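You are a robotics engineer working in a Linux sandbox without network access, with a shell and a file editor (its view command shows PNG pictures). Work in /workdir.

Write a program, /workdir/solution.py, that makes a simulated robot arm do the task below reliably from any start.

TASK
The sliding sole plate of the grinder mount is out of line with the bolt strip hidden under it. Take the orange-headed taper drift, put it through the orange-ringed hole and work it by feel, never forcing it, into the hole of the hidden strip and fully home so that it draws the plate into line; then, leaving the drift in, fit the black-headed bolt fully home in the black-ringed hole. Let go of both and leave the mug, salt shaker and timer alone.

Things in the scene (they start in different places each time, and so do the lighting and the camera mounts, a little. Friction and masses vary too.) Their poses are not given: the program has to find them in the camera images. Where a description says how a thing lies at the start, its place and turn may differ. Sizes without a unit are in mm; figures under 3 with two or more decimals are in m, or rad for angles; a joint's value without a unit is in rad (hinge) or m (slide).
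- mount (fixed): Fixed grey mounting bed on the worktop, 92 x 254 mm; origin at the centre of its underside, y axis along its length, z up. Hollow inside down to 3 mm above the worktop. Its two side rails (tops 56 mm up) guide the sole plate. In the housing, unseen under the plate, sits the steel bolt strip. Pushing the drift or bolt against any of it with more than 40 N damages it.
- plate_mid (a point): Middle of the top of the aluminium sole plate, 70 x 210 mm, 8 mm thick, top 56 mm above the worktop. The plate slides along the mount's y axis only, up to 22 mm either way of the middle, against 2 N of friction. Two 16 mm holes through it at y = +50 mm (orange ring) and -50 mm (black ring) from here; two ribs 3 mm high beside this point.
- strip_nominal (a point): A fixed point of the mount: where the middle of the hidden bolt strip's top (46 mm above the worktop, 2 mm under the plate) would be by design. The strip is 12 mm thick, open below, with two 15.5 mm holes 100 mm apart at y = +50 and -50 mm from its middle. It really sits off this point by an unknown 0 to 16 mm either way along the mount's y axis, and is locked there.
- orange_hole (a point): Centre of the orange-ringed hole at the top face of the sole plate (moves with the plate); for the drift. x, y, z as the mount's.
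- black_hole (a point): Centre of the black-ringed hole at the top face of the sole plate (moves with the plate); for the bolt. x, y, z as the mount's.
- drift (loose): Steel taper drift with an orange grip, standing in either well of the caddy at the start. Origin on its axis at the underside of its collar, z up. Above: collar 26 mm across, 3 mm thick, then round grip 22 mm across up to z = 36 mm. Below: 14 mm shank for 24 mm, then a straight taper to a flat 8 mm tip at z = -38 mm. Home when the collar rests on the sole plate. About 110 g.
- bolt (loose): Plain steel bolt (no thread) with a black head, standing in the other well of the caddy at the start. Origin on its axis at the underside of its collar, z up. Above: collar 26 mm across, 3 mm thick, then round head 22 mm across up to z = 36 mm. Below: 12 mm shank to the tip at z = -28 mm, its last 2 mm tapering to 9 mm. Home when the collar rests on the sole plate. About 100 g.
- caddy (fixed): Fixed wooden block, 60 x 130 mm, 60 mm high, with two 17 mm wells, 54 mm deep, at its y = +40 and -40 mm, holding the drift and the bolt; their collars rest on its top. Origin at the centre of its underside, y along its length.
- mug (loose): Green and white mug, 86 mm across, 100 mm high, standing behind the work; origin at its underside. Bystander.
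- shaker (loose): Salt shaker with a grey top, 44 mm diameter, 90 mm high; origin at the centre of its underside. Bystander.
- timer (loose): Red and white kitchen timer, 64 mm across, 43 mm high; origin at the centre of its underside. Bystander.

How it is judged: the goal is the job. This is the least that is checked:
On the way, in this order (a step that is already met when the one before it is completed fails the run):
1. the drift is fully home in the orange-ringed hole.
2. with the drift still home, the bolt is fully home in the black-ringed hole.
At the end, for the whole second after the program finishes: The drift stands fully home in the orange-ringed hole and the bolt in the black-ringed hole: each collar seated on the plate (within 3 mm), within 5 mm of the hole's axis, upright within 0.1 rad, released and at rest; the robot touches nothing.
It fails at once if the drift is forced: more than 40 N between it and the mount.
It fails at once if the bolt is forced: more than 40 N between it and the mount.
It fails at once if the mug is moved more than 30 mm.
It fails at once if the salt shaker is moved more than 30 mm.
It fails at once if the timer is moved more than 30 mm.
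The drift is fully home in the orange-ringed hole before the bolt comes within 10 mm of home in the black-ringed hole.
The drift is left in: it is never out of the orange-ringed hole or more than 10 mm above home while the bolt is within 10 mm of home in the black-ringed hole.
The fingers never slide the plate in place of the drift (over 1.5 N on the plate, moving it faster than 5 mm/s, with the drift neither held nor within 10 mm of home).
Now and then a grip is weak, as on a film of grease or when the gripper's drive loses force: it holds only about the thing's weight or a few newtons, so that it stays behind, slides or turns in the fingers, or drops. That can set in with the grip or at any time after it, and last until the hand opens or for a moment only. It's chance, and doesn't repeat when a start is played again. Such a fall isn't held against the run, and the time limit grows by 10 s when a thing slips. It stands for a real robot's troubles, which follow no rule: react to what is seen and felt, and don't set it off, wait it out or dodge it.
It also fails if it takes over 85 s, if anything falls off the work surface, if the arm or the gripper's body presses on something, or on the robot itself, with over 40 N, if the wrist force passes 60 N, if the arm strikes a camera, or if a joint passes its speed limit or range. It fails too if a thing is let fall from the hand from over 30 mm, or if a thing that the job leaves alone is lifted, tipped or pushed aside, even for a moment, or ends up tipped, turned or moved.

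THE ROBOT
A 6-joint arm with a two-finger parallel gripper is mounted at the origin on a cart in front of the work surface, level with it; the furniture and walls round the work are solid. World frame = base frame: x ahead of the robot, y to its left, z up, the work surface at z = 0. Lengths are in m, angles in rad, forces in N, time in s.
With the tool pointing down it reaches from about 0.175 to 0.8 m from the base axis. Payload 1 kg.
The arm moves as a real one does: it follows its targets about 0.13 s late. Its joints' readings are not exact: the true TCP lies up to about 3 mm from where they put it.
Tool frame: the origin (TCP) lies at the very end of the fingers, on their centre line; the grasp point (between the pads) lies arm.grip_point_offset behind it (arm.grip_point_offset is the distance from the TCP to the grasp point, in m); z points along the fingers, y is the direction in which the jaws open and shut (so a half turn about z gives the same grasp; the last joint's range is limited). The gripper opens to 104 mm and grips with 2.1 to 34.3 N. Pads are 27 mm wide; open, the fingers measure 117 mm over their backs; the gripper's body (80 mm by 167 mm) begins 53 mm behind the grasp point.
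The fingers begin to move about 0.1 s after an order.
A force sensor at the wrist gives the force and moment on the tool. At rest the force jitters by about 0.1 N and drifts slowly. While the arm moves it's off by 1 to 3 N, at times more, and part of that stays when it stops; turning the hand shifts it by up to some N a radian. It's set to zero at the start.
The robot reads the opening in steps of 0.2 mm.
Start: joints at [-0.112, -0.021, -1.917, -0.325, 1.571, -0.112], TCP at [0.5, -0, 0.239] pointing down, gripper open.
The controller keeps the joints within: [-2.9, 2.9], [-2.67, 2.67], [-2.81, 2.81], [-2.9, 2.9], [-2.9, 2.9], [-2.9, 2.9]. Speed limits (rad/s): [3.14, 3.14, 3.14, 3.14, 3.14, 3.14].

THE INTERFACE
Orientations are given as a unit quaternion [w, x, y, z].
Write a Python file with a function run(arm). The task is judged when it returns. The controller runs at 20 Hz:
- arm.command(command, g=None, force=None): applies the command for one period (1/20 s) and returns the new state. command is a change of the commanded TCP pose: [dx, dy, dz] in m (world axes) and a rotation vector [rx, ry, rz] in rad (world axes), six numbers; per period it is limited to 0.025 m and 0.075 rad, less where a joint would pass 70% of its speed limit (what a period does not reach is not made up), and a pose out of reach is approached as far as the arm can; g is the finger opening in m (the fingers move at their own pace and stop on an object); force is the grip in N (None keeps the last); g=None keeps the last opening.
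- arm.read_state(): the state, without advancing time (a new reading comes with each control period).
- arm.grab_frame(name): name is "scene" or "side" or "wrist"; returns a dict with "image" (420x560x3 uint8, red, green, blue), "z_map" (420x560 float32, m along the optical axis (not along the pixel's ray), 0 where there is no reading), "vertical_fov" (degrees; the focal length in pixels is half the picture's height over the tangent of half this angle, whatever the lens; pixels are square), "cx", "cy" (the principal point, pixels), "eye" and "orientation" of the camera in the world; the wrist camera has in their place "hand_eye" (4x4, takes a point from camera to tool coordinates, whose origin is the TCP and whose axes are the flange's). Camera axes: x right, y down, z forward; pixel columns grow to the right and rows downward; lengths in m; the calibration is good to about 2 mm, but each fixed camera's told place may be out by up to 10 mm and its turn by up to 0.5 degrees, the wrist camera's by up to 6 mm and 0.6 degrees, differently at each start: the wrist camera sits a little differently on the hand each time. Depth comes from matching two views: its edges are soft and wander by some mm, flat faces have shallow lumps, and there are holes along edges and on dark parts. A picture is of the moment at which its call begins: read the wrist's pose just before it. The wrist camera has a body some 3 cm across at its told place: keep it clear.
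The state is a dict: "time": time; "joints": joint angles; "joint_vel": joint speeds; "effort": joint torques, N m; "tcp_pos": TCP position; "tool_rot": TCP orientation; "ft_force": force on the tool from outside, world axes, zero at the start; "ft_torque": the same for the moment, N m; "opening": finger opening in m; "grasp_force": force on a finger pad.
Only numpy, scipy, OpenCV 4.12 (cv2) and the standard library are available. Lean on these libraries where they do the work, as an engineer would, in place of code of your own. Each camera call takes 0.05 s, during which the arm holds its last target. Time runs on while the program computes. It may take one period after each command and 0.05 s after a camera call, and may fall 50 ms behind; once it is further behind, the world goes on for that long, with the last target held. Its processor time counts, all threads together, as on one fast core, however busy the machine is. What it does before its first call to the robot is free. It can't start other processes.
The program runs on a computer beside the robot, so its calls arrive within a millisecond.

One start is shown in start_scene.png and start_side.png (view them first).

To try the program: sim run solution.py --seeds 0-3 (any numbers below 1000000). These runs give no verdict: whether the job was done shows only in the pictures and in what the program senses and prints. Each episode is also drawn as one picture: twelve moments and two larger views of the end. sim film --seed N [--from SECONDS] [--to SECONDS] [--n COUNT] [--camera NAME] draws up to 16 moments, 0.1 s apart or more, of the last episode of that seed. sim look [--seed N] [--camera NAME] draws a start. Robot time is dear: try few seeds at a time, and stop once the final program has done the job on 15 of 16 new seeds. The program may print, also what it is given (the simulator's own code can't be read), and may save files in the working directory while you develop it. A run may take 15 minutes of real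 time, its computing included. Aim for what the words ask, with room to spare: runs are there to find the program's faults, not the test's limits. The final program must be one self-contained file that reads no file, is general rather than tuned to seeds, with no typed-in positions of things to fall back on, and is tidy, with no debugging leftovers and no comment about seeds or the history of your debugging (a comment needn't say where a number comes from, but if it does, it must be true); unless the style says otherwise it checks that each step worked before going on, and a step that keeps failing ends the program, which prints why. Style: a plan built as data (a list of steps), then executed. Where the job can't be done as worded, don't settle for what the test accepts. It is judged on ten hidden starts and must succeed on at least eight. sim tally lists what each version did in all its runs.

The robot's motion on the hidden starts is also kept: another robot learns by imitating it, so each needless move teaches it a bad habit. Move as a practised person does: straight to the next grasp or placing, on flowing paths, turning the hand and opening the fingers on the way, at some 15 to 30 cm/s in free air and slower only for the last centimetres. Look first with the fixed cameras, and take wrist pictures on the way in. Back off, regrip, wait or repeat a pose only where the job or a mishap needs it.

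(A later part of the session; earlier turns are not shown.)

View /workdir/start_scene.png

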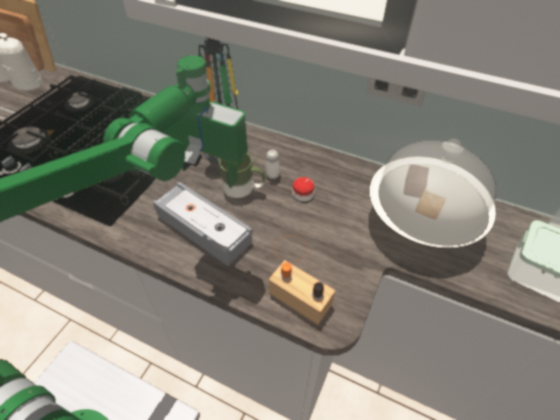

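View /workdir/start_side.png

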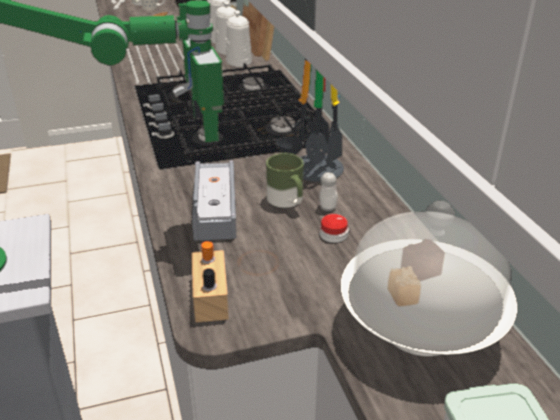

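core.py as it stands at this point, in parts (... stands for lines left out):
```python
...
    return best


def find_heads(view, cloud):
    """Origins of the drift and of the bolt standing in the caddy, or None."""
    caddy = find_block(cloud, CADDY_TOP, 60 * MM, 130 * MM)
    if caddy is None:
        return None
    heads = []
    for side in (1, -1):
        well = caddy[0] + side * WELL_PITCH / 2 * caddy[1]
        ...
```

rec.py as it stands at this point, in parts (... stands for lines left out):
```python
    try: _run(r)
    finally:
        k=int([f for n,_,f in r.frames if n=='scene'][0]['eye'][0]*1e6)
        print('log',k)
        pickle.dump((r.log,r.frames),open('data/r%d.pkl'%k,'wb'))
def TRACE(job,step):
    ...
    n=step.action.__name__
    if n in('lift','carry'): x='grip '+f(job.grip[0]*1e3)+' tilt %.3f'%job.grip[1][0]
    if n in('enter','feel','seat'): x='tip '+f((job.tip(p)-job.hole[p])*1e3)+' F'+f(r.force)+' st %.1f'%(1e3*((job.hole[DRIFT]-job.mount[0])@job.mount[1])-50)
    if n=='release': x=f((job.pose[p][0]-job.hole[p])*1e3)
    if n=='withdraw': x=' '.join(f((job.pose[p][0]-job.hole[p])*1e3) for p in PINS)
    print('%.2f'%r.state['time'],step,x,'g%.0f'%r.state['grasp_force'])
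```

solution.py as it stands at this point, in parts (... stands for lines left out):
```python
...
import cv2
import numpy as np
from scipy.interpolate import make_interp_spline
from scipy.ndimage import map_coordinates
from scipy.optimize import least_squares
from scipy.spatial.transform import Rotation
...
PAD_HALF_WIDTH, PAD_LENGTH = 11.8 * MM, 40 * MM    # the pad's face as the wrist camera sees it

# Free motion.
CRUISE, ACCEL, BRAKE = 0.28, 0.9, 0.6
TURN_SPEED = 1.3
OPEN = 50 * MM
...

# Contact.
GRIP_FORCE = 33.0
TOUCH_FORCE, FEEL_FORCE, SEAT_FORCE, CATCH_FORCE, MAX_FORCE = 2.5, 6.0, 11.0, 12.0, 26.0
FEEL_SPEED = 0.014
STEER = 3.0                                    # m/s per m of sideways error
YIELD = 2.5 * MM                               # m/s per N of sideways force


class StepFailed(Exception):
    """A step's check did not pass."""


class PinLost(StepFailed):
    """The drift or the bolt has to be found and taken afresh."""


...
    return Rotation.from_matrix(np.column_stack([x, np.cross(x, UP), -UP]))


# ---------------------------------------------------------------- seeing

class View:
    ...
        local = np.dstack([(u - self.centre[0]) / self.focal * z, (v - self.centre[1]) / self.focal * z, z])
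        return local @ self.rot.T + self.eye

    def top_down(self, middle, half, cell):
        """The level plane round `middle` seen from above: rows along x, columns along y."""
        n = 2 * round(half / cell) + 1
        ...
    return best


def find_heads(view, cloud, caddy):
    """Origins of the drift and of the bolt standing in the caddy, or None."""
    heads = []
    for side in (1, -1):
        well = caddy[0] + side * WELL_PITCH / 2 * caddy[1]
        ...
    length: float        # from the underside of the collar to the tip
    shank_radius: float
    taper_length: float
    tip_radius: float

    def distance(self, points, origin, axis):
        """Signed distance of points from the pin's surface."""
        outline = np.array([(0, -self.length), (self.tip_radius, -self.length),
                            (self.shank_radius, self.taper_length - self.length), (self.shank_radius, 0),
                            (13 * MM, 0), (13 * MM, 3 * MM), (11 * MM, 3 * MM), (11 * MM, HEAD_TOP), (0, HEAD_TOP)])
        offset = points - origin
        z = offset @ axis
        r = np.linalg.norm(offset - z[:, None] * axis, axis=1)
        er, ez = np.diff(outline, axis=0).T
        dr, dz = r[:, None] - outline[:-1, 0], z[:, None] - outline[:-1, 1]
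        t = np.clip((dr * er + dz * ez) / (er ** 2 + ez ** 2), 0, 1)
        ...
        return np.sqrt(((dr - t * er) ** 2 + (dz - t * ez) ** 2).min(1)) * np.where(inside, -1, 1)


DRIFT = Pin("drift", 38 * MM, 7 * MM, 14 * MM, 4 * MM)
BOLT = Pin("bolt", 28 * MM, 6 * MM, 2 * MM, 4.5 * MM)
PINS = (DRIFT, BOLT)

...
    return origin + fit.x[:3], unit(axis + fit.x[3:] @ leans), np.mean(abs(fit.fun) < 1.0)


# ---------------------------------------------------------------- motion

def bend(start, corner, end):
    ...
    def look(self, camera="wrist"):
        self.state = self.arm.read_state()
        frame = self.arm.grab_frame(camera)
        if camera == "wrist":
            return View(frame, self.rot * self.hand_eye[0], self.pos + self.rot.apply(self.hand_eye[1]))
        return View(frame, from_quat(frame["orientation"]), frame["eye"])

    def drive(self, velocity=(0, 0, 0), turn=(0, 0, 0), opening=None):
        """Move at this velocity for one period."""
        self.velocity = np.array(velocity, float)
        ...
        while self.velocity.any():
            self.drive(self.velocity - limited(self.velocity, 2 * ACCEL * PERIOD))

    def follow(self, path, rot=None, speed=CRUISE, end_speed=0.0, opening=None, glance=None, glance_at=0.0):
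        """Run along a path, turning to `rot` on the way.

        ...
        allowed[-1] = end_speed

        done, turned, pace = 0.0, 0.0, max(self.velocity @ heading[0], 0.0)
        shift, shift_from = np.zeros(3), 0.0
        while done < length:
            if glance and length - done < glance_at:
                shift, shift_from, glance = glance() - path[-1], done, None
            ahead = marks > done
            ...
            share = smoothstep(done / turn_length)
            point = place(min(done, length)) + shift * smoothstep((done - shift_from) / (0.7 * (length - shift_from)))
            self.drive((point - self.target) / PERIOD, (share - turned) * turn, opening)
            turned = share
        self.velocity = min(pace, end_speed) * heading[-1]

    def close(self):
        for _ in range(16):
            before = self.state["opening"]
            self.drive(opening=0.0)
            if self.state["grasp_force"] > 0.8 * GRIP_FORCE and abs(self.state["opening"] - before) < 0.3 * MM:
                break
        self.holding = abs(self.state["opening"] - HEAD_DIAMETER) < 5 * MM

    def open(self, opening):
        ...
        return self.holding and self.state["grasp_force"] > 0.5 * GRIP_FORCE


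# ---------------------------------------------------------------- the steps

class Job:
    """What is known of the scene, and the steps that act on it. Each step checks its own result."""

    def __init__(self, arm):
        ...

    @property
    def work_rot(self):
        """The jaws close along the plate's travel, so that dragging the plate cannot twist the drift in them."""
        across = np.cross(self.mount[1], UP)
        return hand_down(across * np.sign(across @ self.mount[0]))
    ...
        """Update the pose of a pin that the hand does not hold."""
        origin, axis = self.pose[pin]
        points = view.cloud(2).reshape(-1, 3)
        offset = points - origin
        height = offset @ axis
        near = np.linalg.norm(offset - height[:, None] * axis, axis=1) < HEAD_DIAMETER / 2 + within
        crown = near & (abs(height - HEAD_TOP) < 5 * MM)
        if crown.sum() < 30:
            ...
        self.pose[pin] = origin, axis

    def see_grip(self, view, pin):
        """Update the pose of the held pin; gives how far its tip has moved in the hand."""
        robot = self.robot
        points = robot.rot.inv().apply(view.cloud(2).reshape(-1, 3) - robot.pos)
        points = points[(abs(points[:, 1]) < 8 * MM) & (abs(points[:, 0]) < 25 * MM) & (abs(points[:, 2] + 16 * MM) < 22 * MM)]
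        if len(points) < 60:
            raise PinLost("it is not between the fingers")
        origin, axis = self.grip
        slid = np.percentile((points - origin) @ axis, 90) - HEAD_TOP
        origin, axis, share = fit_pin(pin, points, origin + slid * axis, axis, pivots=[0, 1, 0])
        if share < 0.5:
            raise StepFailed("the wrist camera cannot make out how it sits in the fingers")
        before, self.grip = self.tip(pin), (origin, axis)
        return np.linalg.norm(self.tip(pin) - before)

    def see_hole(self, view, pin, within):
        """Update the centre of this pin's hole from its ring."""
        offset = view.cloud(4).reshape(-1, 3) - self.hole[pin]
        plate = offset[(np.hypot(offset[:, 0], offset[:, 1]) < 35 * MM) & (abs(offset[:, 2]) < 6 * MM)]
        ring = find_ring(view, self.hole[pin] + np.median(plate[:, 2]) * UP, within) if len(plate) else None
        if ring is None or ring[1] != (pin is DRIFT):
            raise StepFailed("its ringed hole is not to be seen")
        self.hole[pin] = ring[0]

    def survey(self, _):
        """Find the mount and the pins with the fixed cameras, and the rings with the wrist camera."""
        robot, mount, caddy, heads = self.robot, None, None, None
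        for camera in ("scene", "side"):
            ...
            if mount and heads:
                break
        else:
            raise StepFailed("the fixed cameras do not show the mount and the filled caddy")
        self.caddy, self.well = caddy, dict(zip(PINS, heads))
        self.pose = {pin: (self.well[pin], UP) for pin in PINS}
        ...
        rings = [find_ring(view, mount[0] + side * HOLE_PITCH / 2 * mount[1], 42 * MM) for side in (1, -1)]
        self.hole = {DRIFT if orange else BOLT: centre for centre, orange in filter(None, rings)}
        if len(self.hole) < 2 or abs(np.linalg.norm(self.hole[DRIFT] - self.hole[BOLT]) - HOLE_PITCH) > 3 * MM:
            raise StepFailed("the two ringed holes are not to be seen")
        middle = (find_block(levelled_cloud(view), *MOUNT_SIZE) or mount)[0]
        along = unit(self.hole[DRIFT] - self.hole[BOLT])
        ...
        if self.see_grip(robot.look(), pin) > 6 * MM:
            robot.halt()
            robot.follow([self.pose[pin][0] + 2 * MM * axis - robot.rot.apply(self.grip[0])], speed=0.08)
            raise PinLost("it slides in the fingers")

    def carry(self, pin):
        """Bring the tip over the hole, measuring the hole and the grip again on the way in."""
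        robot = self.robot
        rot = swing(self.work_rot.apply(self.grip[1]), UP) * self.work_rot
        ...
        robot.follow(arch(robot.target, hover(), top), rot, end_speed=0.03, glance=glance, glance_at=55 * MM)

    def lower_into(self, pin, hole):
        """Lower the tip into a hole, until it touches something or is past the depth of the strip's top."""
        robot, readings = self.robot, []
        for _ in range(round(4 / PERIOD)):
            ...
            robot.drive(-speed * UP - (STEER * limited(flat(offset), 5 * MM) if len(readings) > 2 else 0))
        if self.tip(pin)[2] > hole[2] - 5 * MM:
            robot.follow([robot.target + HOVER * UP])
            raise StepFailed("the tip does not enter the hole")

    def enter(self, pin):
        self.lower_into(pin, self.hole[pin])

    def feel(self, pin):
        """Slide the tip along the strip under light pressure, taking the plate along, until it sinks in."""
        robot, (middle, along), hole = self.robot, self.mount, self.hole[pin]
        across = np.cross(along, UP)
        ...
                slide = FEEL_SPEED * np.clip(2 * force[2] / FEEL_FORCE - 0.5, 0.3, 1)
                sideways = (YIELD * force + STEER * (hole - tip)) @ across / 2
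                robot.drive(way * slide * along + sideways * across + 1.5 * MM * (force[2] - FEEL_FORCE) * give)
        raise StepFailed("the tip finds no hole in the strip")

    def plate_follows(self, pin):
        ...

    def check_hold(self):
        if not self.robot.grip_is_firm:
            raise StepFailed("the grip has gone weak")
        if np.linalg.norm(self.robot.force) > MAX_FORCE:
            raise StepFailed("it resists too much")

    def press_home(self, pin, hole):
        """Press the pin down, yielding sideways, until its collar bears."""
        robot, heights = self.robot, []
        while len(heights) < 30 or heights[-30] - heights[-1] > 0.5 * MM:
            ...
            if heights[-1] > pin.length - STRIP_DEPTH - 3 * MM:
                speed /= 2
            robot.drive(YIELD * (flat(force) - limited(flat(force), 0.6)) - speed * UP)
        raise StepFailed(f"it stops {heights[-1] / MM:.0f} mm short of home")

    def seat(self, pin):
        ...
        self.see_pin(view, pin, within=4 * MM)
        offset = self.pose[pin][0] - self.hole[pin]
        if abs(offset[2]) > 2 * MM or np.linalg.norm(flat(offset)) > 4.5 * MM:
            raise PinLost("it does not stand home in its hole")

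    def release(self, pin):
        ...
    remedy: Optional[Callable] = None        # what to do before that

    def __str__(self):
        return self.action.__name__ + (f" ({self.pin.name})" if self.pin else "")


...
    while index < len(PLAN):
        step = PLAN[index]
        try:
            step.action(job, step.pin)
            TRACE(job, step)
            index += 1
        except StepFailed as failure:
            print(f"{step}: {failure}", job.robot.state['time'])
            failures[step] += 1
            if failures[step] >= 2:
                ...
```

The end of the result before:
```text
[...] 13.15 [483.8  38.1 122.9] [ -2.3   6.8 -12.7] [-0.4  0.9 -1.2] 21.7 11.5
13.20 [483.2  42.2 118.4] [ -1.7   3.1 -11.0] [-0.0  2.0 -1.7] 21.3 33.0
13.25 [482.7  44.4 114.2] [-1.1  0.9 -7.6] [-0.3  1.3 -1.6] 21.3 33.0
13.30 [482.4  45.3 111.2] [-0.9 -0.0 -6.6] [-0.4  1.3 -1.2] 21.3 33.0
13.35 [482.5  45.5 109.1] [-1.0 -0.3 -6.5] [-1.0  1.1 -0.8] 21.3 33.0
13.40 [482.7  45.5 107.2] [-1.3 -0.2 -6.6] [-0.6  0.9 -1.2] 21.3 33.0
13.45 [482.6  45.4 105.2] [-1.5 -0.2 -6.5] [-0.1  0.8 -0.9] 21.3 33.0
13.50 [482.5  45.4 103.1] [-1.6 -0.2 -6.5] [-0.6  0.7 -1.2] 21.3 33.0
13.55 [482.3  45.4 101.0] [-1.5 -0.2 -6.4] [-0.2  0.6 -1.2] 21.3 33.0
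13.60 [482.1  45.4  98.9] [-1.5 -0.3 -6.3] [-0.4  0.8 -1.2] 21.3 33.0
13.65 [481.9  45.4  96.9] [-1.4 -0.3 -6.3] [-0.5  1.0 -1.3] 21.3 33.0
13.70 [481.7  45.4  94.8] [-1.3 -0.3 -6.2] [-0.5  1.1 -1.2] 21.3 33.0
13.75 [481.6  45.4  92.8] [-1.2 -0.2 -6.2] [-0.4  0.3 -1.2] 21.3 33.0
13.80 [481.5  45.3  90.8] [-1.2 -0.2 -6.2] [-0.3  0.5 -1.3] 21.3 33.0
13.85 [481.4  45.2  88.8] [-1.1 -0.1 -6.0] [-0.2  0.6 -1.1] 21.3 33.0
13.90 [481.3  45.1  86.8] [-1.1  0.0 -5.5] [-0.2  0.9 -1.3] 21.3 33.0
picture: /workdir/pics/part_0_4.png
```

```bash
cd /workdir; cat > tail.py <<'E'
# ---------------------------------------------------------------- the steps

class Job:
    """What is known of the scene, and the steps that act on it. Each step checks its own result."""

    def __init__(self, arm):
        self.robot = Robot(arm)
        self.mount = None                 # middle of the top, and the direction from black hole to orange
        self.hole, self.well = {}, {}     # centres, by pin
        self.pose = {}                    # origin and axis of each pin where it was last left
        self.grip = None                  # origin and axis of the held pin in the tool frame
        self.way = 1                      # which way along the mount the strip's hole is sought
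        self.home = set()                 # pins seen standing home
        self.surroundings = self.obstacles = None

    # ---- geometry

    @property
    def caddy(self):
        return (self.well[DRIFT] + self.well[BOLT]) / 2, unit(self.well[DRIFT] - self.well[BOLT])

    @property
    def work_rot(self):
        """The jaws close along the plate's travel, so that dragging the plate cannot twist the drift in them."""
        across = np.cross(self.mount[1], UP)
        return hand_down(across * np.sign(across @ self.mount[0]))

    @property
    def held_pose(self):
        origin, axis = self.robot.rot.apply(self.grip)
        return self.robot.pos + origin, axis

    def tip(self, pin):
        origin, axis = self.held_pose
        return origin - pin.length * axis

    def upright(self, rot):
        """The hand attitude nearest to `rot` that holds the pin upright."""
        return swing(rot.apply(self.grip[1]), UP) * rot

    def hand_for_tip(self, pin, tip, rot):
        return tip - rot.apply(self.grip[0] - pin.length * self.grip[1])

    def support(self, points, margin):
        """Height of the worktop, mount or caddy under each point."""
        return (PLATE_TOP * over_block(points, self.mount, MOUNT_SIZE, margin)
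                + CADDY_TOP * over_block(points, self.caddy, CADDY_SIZE, margin))

    def plate_follows(self, point):
        moved = (point - self.hole[DRIFT]) @ self.mount[1] * self.mount[1]
        self.hole = {pin: centre + moved for pin, centre in self.hole.items()}

    def stands_home(self, pin):
        offset = self.pose[pin][0] - self.hole[pin]
        return abs(offset[2]) < 2 * MM and np.linalg.norm(flat(offset)) < 4.5 * MM

    # ---- measurements with the wrist camera

    def see_pin(self, view, pin, within):
        """Update the pose of a pin that stands in a well or a hole."""
        origin, axis = self.pose[pin]
        points = view.cloud(2).reshape(-1, 3)
        height, radius = cylindrical(points, origin, axis)
        near = radius < HEAD_DIAMETER / 2 + within
        crown = near & (abs(height - HEAD_TOP) < 5 * MM)
        if crown.sum() < 30:
            raise PinLost(f"the {pin.name} is not where it should be")
        start = np.median(points[crown], axis=0) - HEAD_TOP * axis
        origin, axis, share = fit_pin(pin, points[near & (height > 7 * MM) & (height < HEAD_TOP + 5 * MM)], start, axis)
        if share < 0.55:
            raise PinLost(f"the {pin.name} does not stand as it should")
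        self.pose[pin] = origin, axis

    def see_grip(self, view, pin):
        """Update the pose of the held pin; gives how far its tip has moved in the hand."""
        robot, (origin, axis), jaw = self.robot, self.grip, np.array([0.0, 1.0, 0.0])
        points = view.cloud(2).reshape(-1, 3)
        points = robot.rot.inv().apply(points[points[:, 2] > CADDY_TOP + 5 * MM] - robot.pos)
        height, radius = cylindrical(points, origin, axis)
        points = points[(abs(points[:, 1]) < 8 * MM) & (points[:, 2] > -45 * MM) & (radius < 30 * MM)
                        & (height > -pin.length - 10 * MM)]
        if len(points) < 60:
            raise PinLost("it is not between the fingers")
        turns = Rotation.from_rotvec(np.outer([0, -0.3, 0.3], jaw)).as_matrix()
        guesses = [(turn @ (origin - slid * axis), turn @ axis) for turn in turns for slid in np.arange(-6, 7) * 4 * MM]
        origin, axis, share = fit_pin(pin, points, *rank_poses(pin, points, guesses)[0], pivots=jaw)
        if share < 0.5:
            raise StepFailed("the wrist camera cannot make out how it sits in the fingers")
        before, self.grip = self.tip(pin), (origin, axis)
        return np.linalg.norm(self.tip(pin) - before)

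    def see_hole(self, view, pin):
        """Update the centre of this pin's hole from its ring."""
        offset = view.cloud(4).reshape(-1, 3) - self.hole[pin]
        plate = offset[(np.hypot(offset[:, 0], offset[:, 1]) < 35 * MM) & (abs(offset[:, 2]) < 6 * MM)]
        ring = find_ring(view, self.hole[pin] + np.median(plate[:, 2]) * UP, 20 * MM) if len(plate) else None
        if ring is None or ring[1] != (pin is DRIFT):
            raise StepFailed("its ringed hole is not to be seen")
        self.hole[pin] = ring[0]

    # ---- handling

    def take(self, pin):
        self.robot.drive()
        self.robot.close()
        origin, axis = self.pose[pin]
        self.grip = self.robot.rot.inv().apply([origin - self.robot.pos, axis]) * [1, 0, 1]
        if not self.robot.holding:
            raise PinLost("the fingers have missed its head")
        if not self.robot.grip_is_firm:
            raise GripSlipped("the grip is weak")

    def check_hold(self):
        if not self.robot.grip_is_firm:
            raise GripSlipped("the grip has gone weak")
        if self.held_pose[1][2] < np.cos(MAX_LEAN):
            raise GripSlipped("it has turned in the fingers")
        if np.linalg.norm(self.robot.force) > MAX_FORCE:
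            raise StepFailed("it resists too much")

    def lower_into(self, pin, hole, last_speed=0.025):
        """Lower the tip into a hole, until it touches something or is past the depth of the strip's top."""
        robot, readings = self.robot, []
        if self.see_grip(robot.look(), pin) > 3 * MM or self.held_pose[1][2] < np.cos(MAX_LEAN / 2):
            rot = self.upright(robot.target_rot)
            robot.follow([self.hand_for_tip(pin, hole + 0.7 * HOVER * UP, rot)], rot)
        for _ in range(round(4 / PERIOD)):
            offset = self.tip(pin) - hole
            in_air = offset[2] > 3 * MM
            if not readings or (in_air and robot.force[2] < TOUCH_FORCE):
                readings.append(robot.state["ft_force"])
                robot.force_zero = np.median(readings[-7:], axis=0)
            if robot.force[2] > TOUCH_FORCE * (2 if in_air else 1) or offset[2] < -STRIP_DEPTH - 2 * MM:
                break
            speed = np.clip(4 * (offset[2] + STRIP_DEPTH), last_speed, 0.04)
            if 0 < offset[2] < 8 * MM and np.linalg.norm(flat(offset)) > 2 * MM:
                speed = 0.005
            robot.drive(-speed * UP - (STEER * limited(flat(offset), 5 * MM) if len(readings) > 1 else 0))
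        if self.tip(pin)[2] > hole[2] - 5 * MM:
            self.see_grip(robot.look(), pin)
        if self.tip(pin)[2] > hole[2] - 5 * MM:
            robot.follow([robot.target + HOVER * UP])
            raise StepFailed("the tip does not enter the hole")

    def press_home(self, pin, hole):
        """Press the pin down, yielding sideways, until its collar bears."""
        robot, heights, since_look = self.robot, [], 8
        outward = unit(flat(hole))
        while len(heights) < 30 or heights[-30] - heights[-1] > 0.5 * MM:
            bears = robot.force[2] > SEAT_FORCE / 2 or self.held_pose[0][2] < hole[2] - 2 * MM
            since_look += 1
            if bears and since_look > 8:
                self.see_grip(robot.look(), pin)
                since_look = 0
            heights.append(self.held_pose[0][2] - hole[2])
            if bears and heights[-1] < 1.5 * MM:
                return
            self.check_hold()
            load, side = robot.force[2], flat(robot.force)
            free_speed = np.clip(0.005 + 3 * heights[-1], 0.008, 0.035)
            speed = max(free_speed * (1 - load / FEEL_FORCE), min(free_speed, 0.8 * MM * (SEAT_FORCE - load)))
            side = side - limited(side, 0.6)
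            # The arm is stiffer outward than sideways, so it yields more slowly that way.
            robot.drive(YIELD * (side - 0.6 * (side @ outward) * outward) - speed * UP)
        raise StepFailed(f"it stops {heights[-1] / MM:.0f} mm short of home")

    def let_go(self, opening=OPEN):
        """Open the fingers and draw back clear of the head."""
        robot = self.robot
        robot.open(opening)
        robot.follow([robot.target - robot.target_rot.apply(UP) * (HEAD_TOP + 14 * MM)], end_speed=0.15)

    # ---- the job

    def survey(self, _):
        """Find the mount and the pins with the fixed cameras, and the rings with the wrist camera."""
        robot, mount, heads = self.robot, None, None
        for camera in ("scene", "side"):
            view = robot.look(camera)
            cloud = levelled_cloud(view)
            mount, heads = mount or find_block(cloud, *MOUNT_SIZE), heads or find_heads(view, cloud)
            if mount and heads:
                break
        else:
            raise StepFailed("the fixed cameras do not show the mount and the filled caddy")
        self.well = dict(zip(PINS, heads))
        self.pose = {pin: (self.well[pin], UP) for pin in PINS}

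        view = robot.look()
        rings = [find_ring(view, mount[0] + side * HOLE_PITCH / 2 * mount[1], 45 * MM) for side in (1, -1)]
        self.hole = {DRIFT if orange else BOLT: centre for centre, orange in filter(None, rings)}
        if len(self.hole) < 2 or abs(np.linalg.norm(self.hole[DRIFT] - self.hole[BOLT]) - HOLE_PITCH) > 3 * MM:
            raise StepFailed("the two ringed holes are not to be seen")
        plate, along = (self.hole[DRIFT] + self.hole[BOLT]) / 2, unit(self.hole[DRIFT] - self.hole[BOLT])
        to_middle = ((find_block(levelled_cloud(view), *MOUNT_SIZE) or mount)[0] - plate) @ along
        self.mount, self.way = (plate + to_middle * along, along), np.copysign(1, to_middle)

        points = cloud[::2, ::2].reshape(-1, 3)
        self.surroundings = points[(points[:, 2] > 15 * MM) & (points[:, 2] < robot.pos[2] - 30 * MM)
                                   & (self.support(points, 30 * MM) == 0) & view.smooth()[::2, ::2].ravel()]

    def grasp(self, pin):
        """Take the standing pin by its head, along its axis."""
        robot, (origin, axis) = self.robot, self.pose[pin]

        def glance():
            self.see_pin(robot.look(), pin, within=25 * MM)
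            if np.array_equal(origin, self.well[pin]):
                self.well = {key: well + self.pose[pin][0] - origin for key, well in self.well.items()}
                if pin is DRIFT:
                    self.pose[BOLT] = self.well[BOLT], UP
            return self.pose[pin][0] + GRIP_HEIGHT * axis

        above = origin + (HEAD_TOP + 8 * MM) * axis
        robot.follow([*arch(robot.target, above, above[2] + 30 * MM), origin + GRIP_HEIGHT * axis],
                     swing(UP, axis) * self.work_rot, opening=OPEN, glance=glance, glance_at=100 * MM)
        self.take(pin)

    def lift(self, pin):
        """Draw the pin straight out and see that it comes along; if it lags, set it back."""
        robot, (origin, axis) = self.robot, self.pose[pin]
        rise = max(CADDY_TOP + 4 * MM - self.tip(pin)[2], 10 * MM)
        robot.follow([robot.target + axis * rise / axis[2]], end_speed=0.15)
        if self.see_grip(robot.look(), pin) > 6 * MM:
            robot.halt()
            robot.follow([origin + 2 * MM * axis - robot.rot.apply(self.grip[0])], speed=0.08)
            raise GripSlipped("it slides in the fingers")

    def carry(self, pin):
        """Bring the tip over the hole, measuring the hole and the grip again on the way in."""
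        robot, rot = self.robot, self.upright(self.work_rot)

        def hover():
            return self.hand_for_tip(pin, self.hole[pin] + HOVER * UP, rot)

        def glance():
            view = robot.look()
            self.see_grip(view, pin)
            self.see_hole(view, pin)
            return hover()

        other = self.pose[BOLT if pin is DRIFT else DRIFT][0]
        in_the_way = np.linalg.norm(flat(np.linspace(robot.target, hover(), 60) - other), axis=1).min() < 35 * MM
        top = hover()[2] + (48 if in_the_way else 25) * MM
        robot.follow(arch(robot.target, hover(), top), rot, end_speed=0.03, glance=glance, glance_at=40 * MM)

    def enter(self, pin):
        self.lower_into(pin, self.hole[pin], last_speed=0.012 if pin is DRIFT else 0.025)

    def feel(self, pin):
        """Slide the tip along the strip under light pressure, taking the plate along, until it sinks in."""
        robot, (middle, along), hole = self.robot, self.mount, self.hole[pin]
        across, outward = np.cross(along, UP), unit(flat(hole))
        sunk = hole[2] - STRIP_DEPTH - 1.7 * MM
        # Under a load from below the arm gives outward as well as upward.
        give = UP + 0.7 * outward
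        if robot.force[2] > TOUCH_FORCE:
            robot.drive(-0.015 * outward)
        for _ in range(2):
            start = self.tip(pin)
            for _ in range(round(7 / PERIOD)):
                self.check_hold()
                if self.tip(pin)[2] < sunk and (self.see_grip(robot.look(), pin) < MM or self.tip(pin)[2] < sunk):
                    return
                tip, force, forward = self.tip(pin), robot.force, self.way * along
                self.plate_follows(tip)
                if (tip - middle - HOLE_PITCH / 2 * along) @ forward > STRIP_RANGE + 6 * MM:
                    break
                if -force @ forward > CATCH_FORCE:
                    return
                taking_up_slack = (tip - start) @ forward < 0.5 * MM and -force @ forward < TOUCH_FORCE
                slide = FEEL_SPEED * np.clip(2 * force[2] / FEEL_FORCE - 0.5, 0.1, 1) * (2 if taking_up_slack else 1)
                sideways = (YIELD * force + STEER * (hole - tip)) @ across / 2
                robot.drive(slide * forward + sideways * across + 1.2 * MM * (force[2] - FEEL_FORCE) * give)
            self.way = -self.way
        raise StepFailed("the tip finds no hole in the strip")

    def seat(self, pin):
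        self.press_home(pin, self.hole[pin])
        if pin is DRIFT:
            self.plate_follows(self.tip(pin))

    def release(self, pin):
        self.pose[pin] = self.held_pose[0], UP
        self.let_go()
        self.see_pin(self.robot.look(), pin, within=4 * MM)
        if not self.stands_home(pin):
            raise PinLost("it does not stand home in its hole")
        self.home.add(pin)

    def withdraw(self, _):
        self.robot.follow([self.robot.target + 25 * MM * UP])
        view = self.robot.look()
        for pin in PINS:
            self.see_pin(view, pin, within=4 * MM)
            if not self.stands_home(pin):
                raise StepFailed(f"the {pin.name} no longer stands home")

    # ---- after a mishap

    def regrip(self, pin):
        """Take a fresh grip on a pin whose tip is in a hole: set it upright, ease off, open a little and close."""
        robot = self.robot
        self.see_grip(robot.look(), pin)
        if self.held_pose[1][2] < np.cos(MAX_LEAN / 4):
            rot = self.upright(robot.target_rot)
            robot.follow([self.hand_for_tip(pin, self.tip(pin) - MM * UP, rot)], rot, speed=0.04)
        for _ in range(20):
            if np.linalg.norm(flat(robot.force)) < 1.5:
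                break
            robot.drive(limited(YIELD / 2 * flat(robot.force), 0.01))
        self.see_grip(robot.look(), pin)
        robot.open(HEAD_DIAMETER + 8 * MM)
        robot.wait(0.1)
        self.see_grip(robot.look(), pin)
        origin, axis = self.pose[pin] = self.held_pose
        robot.follow([origin + GRIP_HEIGHT * axis], swing(UP, axis) * self.work_rot, speed=0.08)
        self.take(pin)
        self.see_grip(robot.look(), pin)

    def spot(self, pin):
        """Look for the pin in any attitude; note its pose and what stands round it."""
        robot = self.robot
        view = robot.look()
        cloud = view.cloud()
        raised = (cloud[..., 2] > 7 * MM) & (cloud[..., 2] < robot.pos[2] + 10 * MM) & view.smooth()
        raised[raised] = hand_gap(cloud[raised], robot.pos, robot.rot, robot.state["opening"]) > 3 * MM
        pose = find_pin(pin, view.image, cloud, raised & (cloud[..., 2] > self.support(cloud, 5 * MM) + 6 * MM))
        if pose:
            self.pose[pin] = (pose[0], UP) if pose[1][2] > np.cos(MAX_LEAN / 2) else pose
            points = cloud[raised][::5]
            self.obstacles = np.vstack([points[pin.distance(points, *pose) > 6 * MM], self.surroundings])
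        return pose

    def find(self, pin):
        """Look for the pin from close by, then from higher up, and see that it has come to rest."""
        robot = self.robot
        if robot.holding and self.tip(pin)[2] > CADDY_TOP:
            robot.follow([robot.target + (self.support(self.tip(pin), 0) + 5 * MM - self.tip(pin)[2]) * UP], speed=0.08)
        self.let_go()
        robot.halt()
        start = at_height(robot.target, SEARCH_HEIGHT)
        for place in [None, *(start + SEARCH_OFFSETS)]:
            if place is not None:
                robot.follow(bend(robot.target, start, place) if robot.target[2] < start[2] - MM else [place], self.work_rot)
            earlier, pose = None, self.spot(pin)
            if pose and pose[1][2] < STANDING and place is None:
                continue
            for _ in range(20):
                if not pose:
                    break
                if earlier and np.linalg.norm(pose[0] - earlier[0]) < 1.5 * MM:
                    if self.stands_home(pin):
                        self.home.add(pin)
                    return
                robot.wait(0.1)
                earlier, pose = pose, self.spot(pin)
        raise StepFailed("it is nowhere to be seen")

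    def room(self, pos, rot):
        """Gap between the hand in this pose and what stands higher than its fingertips."""
        points = self.obstacles[(self.obstacles[:, 2] > pos[2] + 3 * MM) & (np.linalg.norm(self.obstacles - pos, axis=1) < 0.3)]
        return np.partition(hand_gap(points, pos, rot, NARROW), 3)[3] if len(points) > 3 else np.inf

    def pick_lying(self, pin, pos, rot):
        robot, back = self.robot, -rot.apply(UP)
        robot.follow([pos + 50 * MM * back + 60 * MM * UP], rot, opening=NARROW)
        expected = self.pose[pin][0]
        if not self.spot(pin) or np.linalg.norm(self.pose[pin][0] - expected) > 10 * MM:
            raise PinLost("it has rolled on")
        pos = pos + self.pose[pin][0] - expected
        robot.follow(bend(robot.target, pos + 50 * MM * back, pos), speed=0.12)
        self.take(pin)
        robot.follow([at_height(robot.target, TURN_HEIGHT)])

    def shift(self, pin):
        """If the pin lies where the slanted hand cannot get at it, take it from above and lay it in the open."""
        robot, (origin, axis) = self.robot, self.pose[pin]
        if axis[2] >= STANDING:
            return
        pos, rot = slanted_grasp(origin, axis)
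        if axis[2] > -0.2 and within_wrist_range(pos, rot) and self.room(pos, rot) > 8 * MM:
            return
        grasps = [(origin + reach * axis - 9 * MM * UP, hand_down(side * axis))
                  for reach in (18 * MM, 26 * MM) for side in [np.copysign(1, axis @ flat(origin))]]
        pos, rot = max(grasps, key=lambda grasp: min(self.room(*grasp), 4 * MM))
        if self.room(pos, rot) <= 0:
            raise StepFailed("it lies too close to something for the fingers to get round it")
        place, heading = self.open_place(origin)
        self.pick_lying(pin, pos, rot)
        rot = hand_down(heading * np.sign(self.grip[1][0]))
        rot = swing(rot.apply(self.grip[1]), heading) * rot
        pos = place - rot.apply(self.grip[0])
        robot.follow([at_height(pos, TURN_HEIGHT - 20 * MM)], rot)
        robot.follow([pos], speed=0.15)
        self.let_go(NARROW)
        robot.follow([at_height(pos, TURN_HEIGHT)])
        if not self.spot(pin):
            raise PinLost("it has not stayed where it was laid")

    def open_place(self, near):
        """The nearest origin and axis for a pin lying beside the line of the work with room for the slanted hand."""
        ahead = self.work_rot.apply([1, 0, 0])
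        places = [at_height(point + beyond * ahead, 13 * MM) for point in np.linspace(self.mount[0], self.caddy[0], 12)
                  for beyond in (0, 0.04, 0.08, 0.12)]
        for place in sorted(places, key=lambda point: np.linalg.norm(point - near)):
            if self.support(place, 45 * MM) or np.linalg.norm(flat(self.obstacles - place), axis=1).min() < 45 * MM:
                continue
            for yaw in (0, 0.5, -0.5, 1.0, -1.0, 1.5, -1.5):
                heading = Rotation.from_rotvec(yaw * UP).apply(-unit(flat(place)))
                if self.room(*slanted_grasp(place, heading)) > 15 * MM:
                    return place, heading
        raise StepFailed("there is no open place to lay it")

    def stand(self, pin):
        """Take a lying pin with the hand aslant, tip the hand over the other way and stand the pin in its well."""
        robot, well = self.robot, self.well[pin]
        if self.pose[pin][1][2] >= STANDING:
            return
        if not robot.holding:
            self.pick_lying(pin, *slanted_grasp(*self.pose[pin]))
        self.see_grip(robot.look(), pin)
        rots = [self.upright(Rotation.from_rotvec(yaw * UP) * hand_down(well)) for yaw in (0.4, 0, 0.8, -0.4, 1.2, -0.8)]
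        rot = max(rots, key=lambda r: min(self.room(well - r.apply(self.grip[0]), r), 25 * MM))
        hover = self.hand_for_tip(pin, well + HOVER * UP, rot)
        robot.follow([at_height(hover, TURN_HEIGHT)], rot)
        robot.follow([hover], end_speed=0.03)
        self.lower_into(pin, well)
        self.press_home(pin, well)
        self.pose[pin] = self.held_pose[0], UP
        self.let_go(NARROW)
        robot.halt()
        robot.follow([at_height(well, TURN_HEIGHT)], self.work_rot, opening=OPEN)


# ---------------------------------------------------------------- the plan

class Step(NamedTuple):
    action: Callable
    pin: Optional[Pin] = None
    retry_from: Optional[Callable] = None      # where to go on after a failure (default: this step)
    after_regrip: Optional[Callable] = None    # where to go on after a fresh grip

    def __str__(self):
        return self.action.__name__ + (f" ({self.pin.name})" if self.pin else "")


PLAN = [
    Step(Job.survey),
    Step(Job.grasp, DRIFT, after_regrip=Job.lift),
    Step(Job.lift, DRIFT, after_regrip=Job.lift),
    Step(Job.carry, DRIFT),
    Step(Job.enter, DRIFT, retry_from=Job.carry),
    Step(Job.feel, DRIFT, retry_from=Job.carry, after_regrip=Job.feel),
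    Step(Job.seat, DRIFT, retry_from=Job.carry, after_regrip=Job.feel),
    Step(Job.release, DRIFT),
    Step(Job.grasp, BOLT, after_regrip=Job.lift),
    Step(Job.lift, BOLT, after_regrip=Job.lift),
    Step(Job.carry, BOLT),
    Step(Job.enter, BOLT, retry_from=Job.carry),
    Step(Job.seat, BOLT, retry_from=Job.carry, after_regrip=Job.seat),
    Step(Job.release, BOLT),
    Step(Job.withdraw),
]
RETRIEVAL = [Job.find, Job.shift, Job.stand]
ATTEMPTS = 4


def plan_from(action, pin):
    return PLAN[[step[:2] for step in PLAN].index((action, pin)):]


def replan(steps, failure):
    """The steps that remain after the first of `steps` has failed."""
    step = steps[0]
    if isinstance(failure, GripSlipped) and step.after_regrip:
        return [Step(Job.regrip, step.pin)] + plan_from(step.after_regrip, step.pin)
    if isinstance(failure, (GripSlipped, PinLost)) and step.pin:
        return [Step(action, step.pin) for action in RETRIEVAL] + plan_from(Job.grasp, step.pin)
    return plan_from(step.retry_from, step.pin) if step.retry_from else steps


def run(arm):
    job, steps, failures = Job(arm), PLAN, Counter()
    while steps:
        step = steps[0]
        try:
            if step.pin not in job.home:
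                step.action(job, step.pin)
            steps = steps[1:]
        except StepFailed as failure:
            job.robot.halt()
            failures[step] += 1
            if failures[step] == ATTEMPTS:
                print(f"Stopped: {step} has failed {ATTEMPTS} times: {failure}.")
                return
            print(f"{step}: {failure}; trying again.")
            steps = replan(steps, failure)
    print("Done: the drift and the bolt stand home.")
E
python3 - <<'E'
s=open('solution.py').read()
s=s[:s.index("# ---------------------------------------------------------------- the steps")]+open('tail.py').read()
def rep(a,b):
    global s
    assert s.count(a)==1,a
    s=s.replace(a,b)
rep('''class PinLost(''','''class GripSlipped(StepFailed):
    """The pin is still between the fingers but needs a fresh grip."""


class PinLost(''')
rep('''of sideways force
''','''of sideways force
MAX_LEAN = 0.12

# Retrieving a fallen pin.
STANDING = 0.75                                # least upward part of the axis of a pin that counts as standing
NARROW = 36 * MM
TURN_HEIGHT, SEARCH_HEIGHT = 0.17, 0.22
SEARCH_OFFSETS = np.array([[-0.03, 0, 0], [-0.06, 0.15, 0], [0.1, 0, 0], [-0.06, -0.15, 0]])
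''')
rep('''# ---------------------------------------------------------------- seeing''','''def cylindrical(points, origin, axis):
    """Height of points along an axis, and their distance from it."""
    offset = points - origin
    height = offset @ axis
    return height, np.linalg.norm(offset - height[:, None] * axis, axis=1)


def over_block(points, block, size, margin):
    offset, along = points - block[0], block[1]
    return (abs(offset @ np.cross(along, UP)) < size[1] / 2 + margin) & (abs(offset @ along) < size[2] / 2 + margin)


def hand_gap(points, pos, rot, opening):
    """Distance of points from boxes round the fingertips, the fingers, the gripper's body and the wrist camera."""
    half = opening / MM / 2
    boxes = np.array([[(-13, -half - 7, -20), (13, half + 7, 0)], [(-15, -half - 18, -64), (15, half + 18, -20)],
                      [(-40, -84, -220), (40, 84, -64)], [(40, -30, -175), (105, 10, -128)]]) * MM
    local = (points - pos) @ rot.as_matrix()
    return np.min([np.linalg.norm(local - np.clip(local, low, high), axis=1) for low, high in boxes], axis=0)


def slanted_grasp(origin, axis):
    """Hand pose on the head of a lying pin, leaning back at 45 degrees to its axis, camera uppermost."""
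    jaw = unit(np.cross(UP, axis))
    fingers = -unit(axis + np.cross(axis, jaw))
    rot = Rotation.from_matrix(np.column_stack([np.cross(jaw, fingers), jaw, fingers]))
    return origin + 14 * MM * axis - MM * UP, rot


def within_wrist_range(pos, rot):
    return np.cross(UP, rot.apply([0, 1, 0])) @ unit(flat(pos)) > np.cos(2.0)


# ---------------------------------------------------------------- seeing''')
rep('''    def top_down''','''    def smooth(self):
        """Pixels that are not on a jump in depth."""
        return cv2.morphologyEx(cv2.medianBlur(self.depth, 3), cv2.MORPH_GRADIENT, np.ones((3, 3))) < 0.04 * self.depth

    def top_down''')
rep('''def find_heads(view, cloud, caddy):
    """Origins of the drift and of the bolt standing in the caddy, or None."""
''','''def find_heads(view, cloud):
    """Origins of the drift and of the bolt standing in the caddy, or None."""
    caddy = find_block(cloud, *CADDY_SIZE)
    if caddy is None:
        return None
''')
rep('''        offset = points - origin
        z = offset @ axis
        r = np.linalg.norm(offset - z[:, None] * axis, axis=1)
''','''        z, r = cylindrical(points, origin, axis)
''')
rep("    tip_radius: float\n","    tip_radius: float\n    colour: tuple        # HSV bounds of the head\n")
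rep("14 * MM, 4 * MM)","14 * MM, 4 * MM, ((7, 125, 40), (26, 255, 255)))")
rep("2 * MM, 4.5 * MM)","2 * MM, 4.5 * MM, ((0, 0, 0), (180, 120, 95)))")
rep('''# ---------------------------------------------------------------- motion''','''def rank_poses(pin, points, poses):
    """Poses of a pin, those that fit the points best first."""
    points = points[::len(points) // 120 + 1]
    return sorted(poses, key=lambda pose: np.minimum(abs(pin.distance(points, *pose)), 5 * MM).sum())


def find_pin(pin, image, cloud, loose):
    """Origin and axis of a pin in any attitude among the `loose` pixels, or None."""
    coloured = loose & (cv2.inRange(cv2.cvtColor(image, cv2.COLOR_RGB2HSV), *pin.colour) > 0)
    count, labels, stats, _ = cv2.connectedComponentsWithStats(cv2.dilate(np.uint8(coloured), np.ones((3, 3))))
    axes = [UP, *Rotation.from_euler("yz", [(lean, yaw) for lean in (0.5, 1.1, 1.6, 2.2)
                                            for yaw in np.arange(12) * np.pi / 6]).apply(UP)]
    best, most, candidates = None, 0.5, cloud[loose]
    for label in range(1, count):
        head = cloud[coloured & (labels == label)] if stats[label, cv2.CC_STAT_AREA] > 200 else []
        if len(head) < 120 or not 18 * MM < np.ptp(head, axis=0).max() < 80 * MM:
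            continue
        middle = head.mean(0) - 8 * MM * UP
        points = candidates[np.linalg.norm(candidates - middle, axis=1) < 55 * MM]
        guesses = [(middle - reach * axis, axis) for axis in axes for reach in (8 * MM, 20 * MM)]
        for origin, axis in rank_poses(pin, points, guesses)[:3]:
            origin, axis, share = fit_pin(pin, points, origin, axis, pivots=null_space([axis]).T)
            if share > most:
                best, most = (origin, axis), share
    return best


# ---------------------------------------------------------------- motion''')
rep("from scipy.ndimage","from scipy.linalg import null_space\nfrom scipy.ndimage")
rep('''        if camera == "wrist":
''','''        if camera == "wrist":
            self.hand_eye = self.hand_eye or calibrate_wrist(frame, self.state)
''')
a=s.index("    def drive(");b=s.index("    def follow(")
s=s[:a]+'''    def command(self, velocity, turn=(0, 0, 0), opening=None):
        self.velocity = np.array(velocity, float)
        self.target = self.target + self.velocity * PERIOD
        self.target_rot = Rotation.from_rotvec(turn) * self.target_rot
        self.state = self.arm.command(np.r_[self.velocity * PERIOD, turn], opening, GRIP_FORCE)

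    def drive(self, velocity=(0, 0, 0), turn=(0, 0, 0), opening=None):
        """Move at this velocity for one period, and see that a held pin is still there."""
        self.command(limited(np.asarray(velocity), MAX_SPEED), turn, opening)
        if self.holding and self.state["opening"] < HEAD_DIAMETER - 6 * MM:
            self.holding = False
            raise PinLost("it has slipped out of the fingers")

    def halt(self):
        while self.velocity.any():
            self.command(self.velocity - limited(self.velocity, 2 * ACCEL * PERIOD))

    def wait(self, seconds):
        for _ in range(round(seconds / PERIOD)):
            self.drive()

'''+s[b:]
rep("CRUISE, ACCEL, BRAKE = 0.28, 0.9, 0.6","CRUISE, MAX_SPEED, ACCEL, BRAKE = 0.28, 0.45, 0.9, 0.6")
rep('''        shift, shift_from = np.zeros(3), 0.0
''','''        shift, shift_from = np.zeros(3), 0.0
        force_limit = max(KNOCK_FORCE, np.linalg.norm(self.force) + 5)
''')
rep('''            turned = share
''','''            turned = share
            if np.linalg.norm(self.force) > force_limit:
                for _ in range(4):
                    self.drive((self.pos + 2 * MM * unit(self.force) - self.target) / PERIOD / 2)
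                raise StepFailed("the hand has met something on its way")
''')
rep("TOUCH_FORCE, FEEL_FORCE, SEAT_FORCE, CATCH_FORCE, MAX_FORCE = 2.5, 6.0, 11.0, 12.0, 26.0","""TOUCH_FORCE, FEEL_FORCE, SEAT_FORCE = 2.5, 6.0, 11.0
CATCH_FORCE = 12.0                             # drag at which the tip has met the far side of the strip's hole
KNOCK_FORCE, MAX_FORCE = 16.0, 26.0            # limits in free motion and in contact""")
a=s.index("    def close(");b=s.index("        self.holding = abs")
s=s[:a]+'''    def close(self):
        openings = []
        while len(openings) < 5 or abs(openings[-3] - openings[-1]) > 0.3 * MM:
            self.drive(opening=0.0)
            openings.append(self.state["opening"])
'''+s[b:]
open('solution.py','w').write(s)
E
cat > mk.sh <<'E'
#!/bin/bash
# dev build: solution + tracing + recorder (+ optional fault injection file)
sed 's/^                step.action(job, step.pin)$/&; TRACE(job, step)/; s/print(f"{step}: /print("%.2f !!"%job.robot.state["time"], f"{step}: /' solution.py | cat - rec.py $1 > dev.py
E
chmod +x mk.sh
python3 - <<'E'
s=open('rec.py').read()
s=s.replace("    if n=='release'","    if n in('find','shift','stand','regrip'): x=f(job.pose[p][0]*1e3)+f(job.pose[p][1]*10)\n    if n=='release'")
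s=s.replace("        print('log',k)","        print('log',k,'weak',[round(s['time'],2) for s,_ in r.log if .019<s['opening']<.0225 and s['grasp_force']<25][:12])")
open('rec.py','w').write(s)
E
./mk.sh; sim run dev.py --seeds 5-8
```

```text
seed 5: stopped at 65.63 s: the program stopped with an error, or used up its computing time (65.63 s, 1.83 s of it while the program computed)
  peaks (forces smoothed over 0.04 s; joint_speed as a share of its limit): {'wrist_N': 22.23, 'joint_speed': 0.7}
  printed:
    Traceback (most recent call last):
      File "/workdir/dev.py", line 991, in run
        pickle.dump((r.log,r.frames),open('data/r%d.pkl'%k,'wb'))
        ~~~~~~~~~~~^^^^^^^^^^^^^^^^^^^^^^^^^^^^^^^^^^^^^^^^^^^^^^
    OSError: [Errno 27] File too large
    0.05 survey  g0
    2.50 grasp (drift)  g33
    2.85 lift (drift) grip (-1.3 -0.0 6.9) tilt -0.001 g33
    5.05 carry (drift) grip (-1.4 0.0 6.9) tilt 0.003 g33
    6.10 enter (drift) tip (0.0 0.3 -12.0) F(-0.2 0.0 0.4) st -19.6 g33
    6.10 feel (drift) tip (0.2 0.2 -12.0) F(-0.2 0.0 0.4) st -19.6 g33
    8.60 seat (drift) tip (0.2 -0.0 -38.2) F(-2.5 -1.4 5.6) st -16.9 g33
    9.20 release (drift) (-0.1 1.1 -0.2) g0
    11.75 grasp (bolt)  g33
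    12.30 !! lift (bolt): it has slipped out of the fingers; trying again.
    14.55 find (bolt) (493.0 -246.8 85.4)(-9.9 1.1 -0.1) g0
    14.55 shift (bolt) (493.0 -246.8 85.4)(-9.9 1.1 -0.1) g0
    15.60 !! stand (bolt): it has rolled on; trying again.
    18.88 find (bolt) (484.9 -245.8 95.6)(-0.2 -0.1 -10.0) g0
    20.31 !! shift (bolt): it has rolled on; trying again.
    22.31 find (bolt) (491.5 -249.5 85.7)(-8.5 5.2 -0.1) g0
    22.31 shift (bolt) (491.5 -249.5 85.7)(-8.5 5.2 -0.1) g0
    23.46 !! stand (bolt): it has rolled on; trying again.
    27.31 find (bolt) (478.8 -247.8 89.4)(7.9 4.3 -4.4) g0
    32.96 !! shift (bolt): it has slipped out of the fingers; trying again.
    33.71 !! find (bolt): the hand has met something on its way; trying again.
    36.63 find (bolt) (574.6 -258.7 13.0)(-2.0 -9.8 -0.6) g0
    47.23 shift (bolt) (578.6 -257.4 13.2)(3.3 9.4 -0.7) g0
    59.88 stand (bolt) (485.5 -246.3 60.0)(0.0 0.0 10.0) g0
    61.13 grasp (bolt)  g33
    61.43 lift (bolt) grip (-1.1 0.2 7.2) tilt -0.003 g33
    62.93 carry (bolt) grip (-1.0 0.2 7.2) tilt -0.006 g33
    63.93 enter (bolt) tip (0.0 0.4 -13.2) F(0.1 -0.1 -0.2) st -16.9 g33
    64.58 seat (bolt) tip (1.0 0.2 -28.2) F(-4.0 0.2 7.2) st -16.9 g33
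    65.18 release (bolt) (1.0 0.5 -0.2) g0
    65.58 withdraw (-0.5 1.1 -0.2) (0.8 0.2 -0.1) g0
    Done: the drift and the bolt stand home.
    log 32465 weak [11.85, 11.9, 11.95, 12.0, 12.05, 12.15]
seed 6: ran (19.82 s, 0.07 s of it while the program computed)
  peaks (forces smoothed over 0.04 s; joint_speed as a share of its limit): {'wrist_N': 10.26, 'joint_speed': 0.19}
  printed:
    0.05 survey  g0
    2.48 grasp (drift)  g33
    2.83 lift (drift) grip (-1.0 0.0 6.7) tilt 0.002 g33
    4.92 carry (drift) grip (-1.2 0.0 6.8) tilt 0.012 g33
    5.83 enter (drift) tip (0.1 -0.6 -10.0) F(-1.7 -0.1 2.8) st -17.1 g33
    8.53 feel (drift) tip (-0.6 0.1 -11.7) F(0.9 -4.6 5.7) st 18.2 g33
    10.93 seat (drift) tip (1.1 -0.1 -37.8) F(-3.7 0.2 7.6) st 15.2 g33
    11.53 release (drift) (-0.0 -0.2 0.1) g0
    14.07 grasp (bolt)  g33
    14.38 lift (bolt) grip (-1.3 0.0 7.0) tilt 0.004 g33
    15.88 carry (bolt) grip (-1.3 0.1 7.0) tilt 0.002 g33
    16.82 enter (bolt) tip (-0.0 -0.3 -12.0) F(0.2 0.4 -0.1) st 15.2 g33
    17.48 seat (bolt) tip (0.9 -0.5 -28.1) F(-4.5 0.6 6.8) st 15.2 g33
    18.07 release (bolt) (0.5 -0.4 -0.2) g0
    18.48 withdraw (-0.2 0.1 -0.1) (0.3 -0.1 -0.0) g0
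    Done: the drift and the bolt stand home.
    log 42321 weak []
seed 7: stopped at 40.17 s: the program stopped with an error, or used up its computing time (40.17 s, 0.22 s of it while the program computed)
  peaks (forces smoothed over 0.04 s; joint_speed as a share of its limit): {'wrist_N': 12.28, 'joint_speed': 0.7}
  printed:
    Traceback (most recent call last):
      File "/workdir/dev.py", line 991, in run
        pickle.dump((r.log,r.frames),open('data/r%d.pkl'%k,'wb'))
        ~~~~~~~~~~~^^^^^^^^^^^^^^^^^^^^^^^^^^^^^^^^^^^^^^^^^^^^^^
    OSError: [Errno 27] File too large
    0.05 survey  g0
    2.15 grasp (drift)  g33
    2.75 !! lift (drift): it has slipped out of the fingers; trying again.
    4.50 find (drift) (444.3 -239.9 86.1)(-9.0 4.4 -0.2) g0
    4.50 shift (drift) (444.3 -239.9 86.1)(-9.0 4.4 -0.2) g0
    5.60 !! stand (drift): it has rolled on; trying again.
    7.95 find (drift) (439.2 -227.2 86.4)(-4.5 -8.9 -0.7) g0
    10.25 !! shift (drift): it has rolled on; trying again.
    13.42 find (drift) (443.2 -231.8 85.5)(-8.3 -5.5 0.5) g0
    13.42 shift (drift) (443.2 -231.8 85.5)(-8.3 -5.5 0.5) g0
    14.67 !! stand (drift): it has rolled on; trying again.
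    17.07 find (drift) (442.2 -240.3 85.2)(-8.3 5.5 0.2) g0
    17.07 shift (drift) (442.2 -240.3 85.2)(-8.3 5.5 0.2) g0
    18.27 !! stand (drift): it has rolled on; trying again.
    25.37 find (drift) (436.2 -235.3 60.3)(0.0 0.0 10.0) g0
    25.37 shift (drift) (436.2 -235.3 60.3)(0.0 0.0 10.0) g0
    25.37 stand (drift) (436.2 -235.3 60.3)(0.0 0.0 10.0) g0
    26.87 grasp (drift)  g33
    27.22 lift (drift) grip (-1.4 0.0 8.4) tilt -0.031 g33
    29.02 carry (drift) grip (-1.4 -0.1 8.3) tilt -0.030 g33
    30.02 enter (drift) tip (-0.0 1.5 -10.5) F(-1.8 -0.7 3.4) st -15.7 g33
    30.62 feel (drift) tip (-0.4 2.0 -11.9) F(1.2 -1.8 1.3) st -11.4 g33
    32.02 seat (drift) tip (0.7 -0.1 -38.1) F(-3.7 -1.0 7.0) st -7.4 g33
    32.62 release (drift) (0.5 -0.1 -0.3) g0
    35.47 grasp (bolt)  g33
    35.77 lift (bolt) grip (-1.8 0.1 8.4) tilt -0.027 g33
    37.52 carry (bolt) grip (-1.7 -0.1 8.3) tilt -0.036 g33
    38.52 enter (bolt) tip (-0.0 0.9 -12.5) F(-0.1 -0.0 -0.6) st -7.4 g33
    39.12 seat (bolt) tip (1.4 0.4 -28.2) F(-4.1 -0.1 6.7) st -7.4 g33
    39.72 release (bolt) (1.0 0.3 -0.4) g0
    40.12 withdraw (0.2 -0.2 -0.2) (0.8 0.2 -0.1) g0
    Done: the drift and the bolt stand home.
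    log 8652 weak [2.25, 2.3, 2.35, 2.4, 2.45, 2.5]
seed 8: ran (17.5 s)
  peaks (forces smoothed over 0.04 s; joint_speed as a share of its limit): {'wrist_N': 8.88, 'joint_speed': 0.23}
  printed:
    0.05 survey  g0
    2.25 grasp (drift)  g33
    2.60 lift (drift) grip (-1.1 -0.3 6.9) tilt 0.011 g33
    4.65 carry (drift) grip (-1.0 -0.2 7.0) tilt 0.008 g33
    5.60 enter (drift) tip (0.6 -0.4 -10.1) F(-1.8 -0.4 4.1) st -19.9 g33
    7.45 feel (drift) tip (-1.0 1.6 -11.7) F(2.7 -1.2 2.1) st 7.0 g33
    8.80 seat (drift) tip (0.9 0.1 -38.1) F(-4.2 -1.1 7.6) st 8.2 g33
    9.40 release (drift) (0.2 0.3 -0.1) g0
    11.85 grasp (bolt)  g33
    12.15 lift (bolt) grip (-1.1 0.0 7.0) tilt 0.007 g33
    13.55 carry (bolt) grip (-1.2 0.1 7.0) tilt 0.010 g33
    14.50 enter (bolt) tip (0.0 -0.4 -12.1) F(0.0 -0.1 0.0) st 8.2 g33
    15.15 seat (bolt) tip (1.9 -0.1 -28.0) F(-3.1 -0.5 6.2) st 8.2 g33
    15.75 release (bolt) (0.7 -0.2 -0.1) g0
    16.15 withdraw (-0.1 0.4 0.1) (0.7 -0.4 -0.2) g0
    Done: the drift and the bolt stand home.
    log 11083 weak []
seed 5 drawn, picture: /workdir/pics/film_13_5.png
seed 6 drawn, picture: /workdir/pics/film_13_6.png
seed 7 drawn, picture: /workdir/pics/film_13_7.png
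seed 8 drawn, picture: /workdir/pics/film_13_8.png
4 run
```

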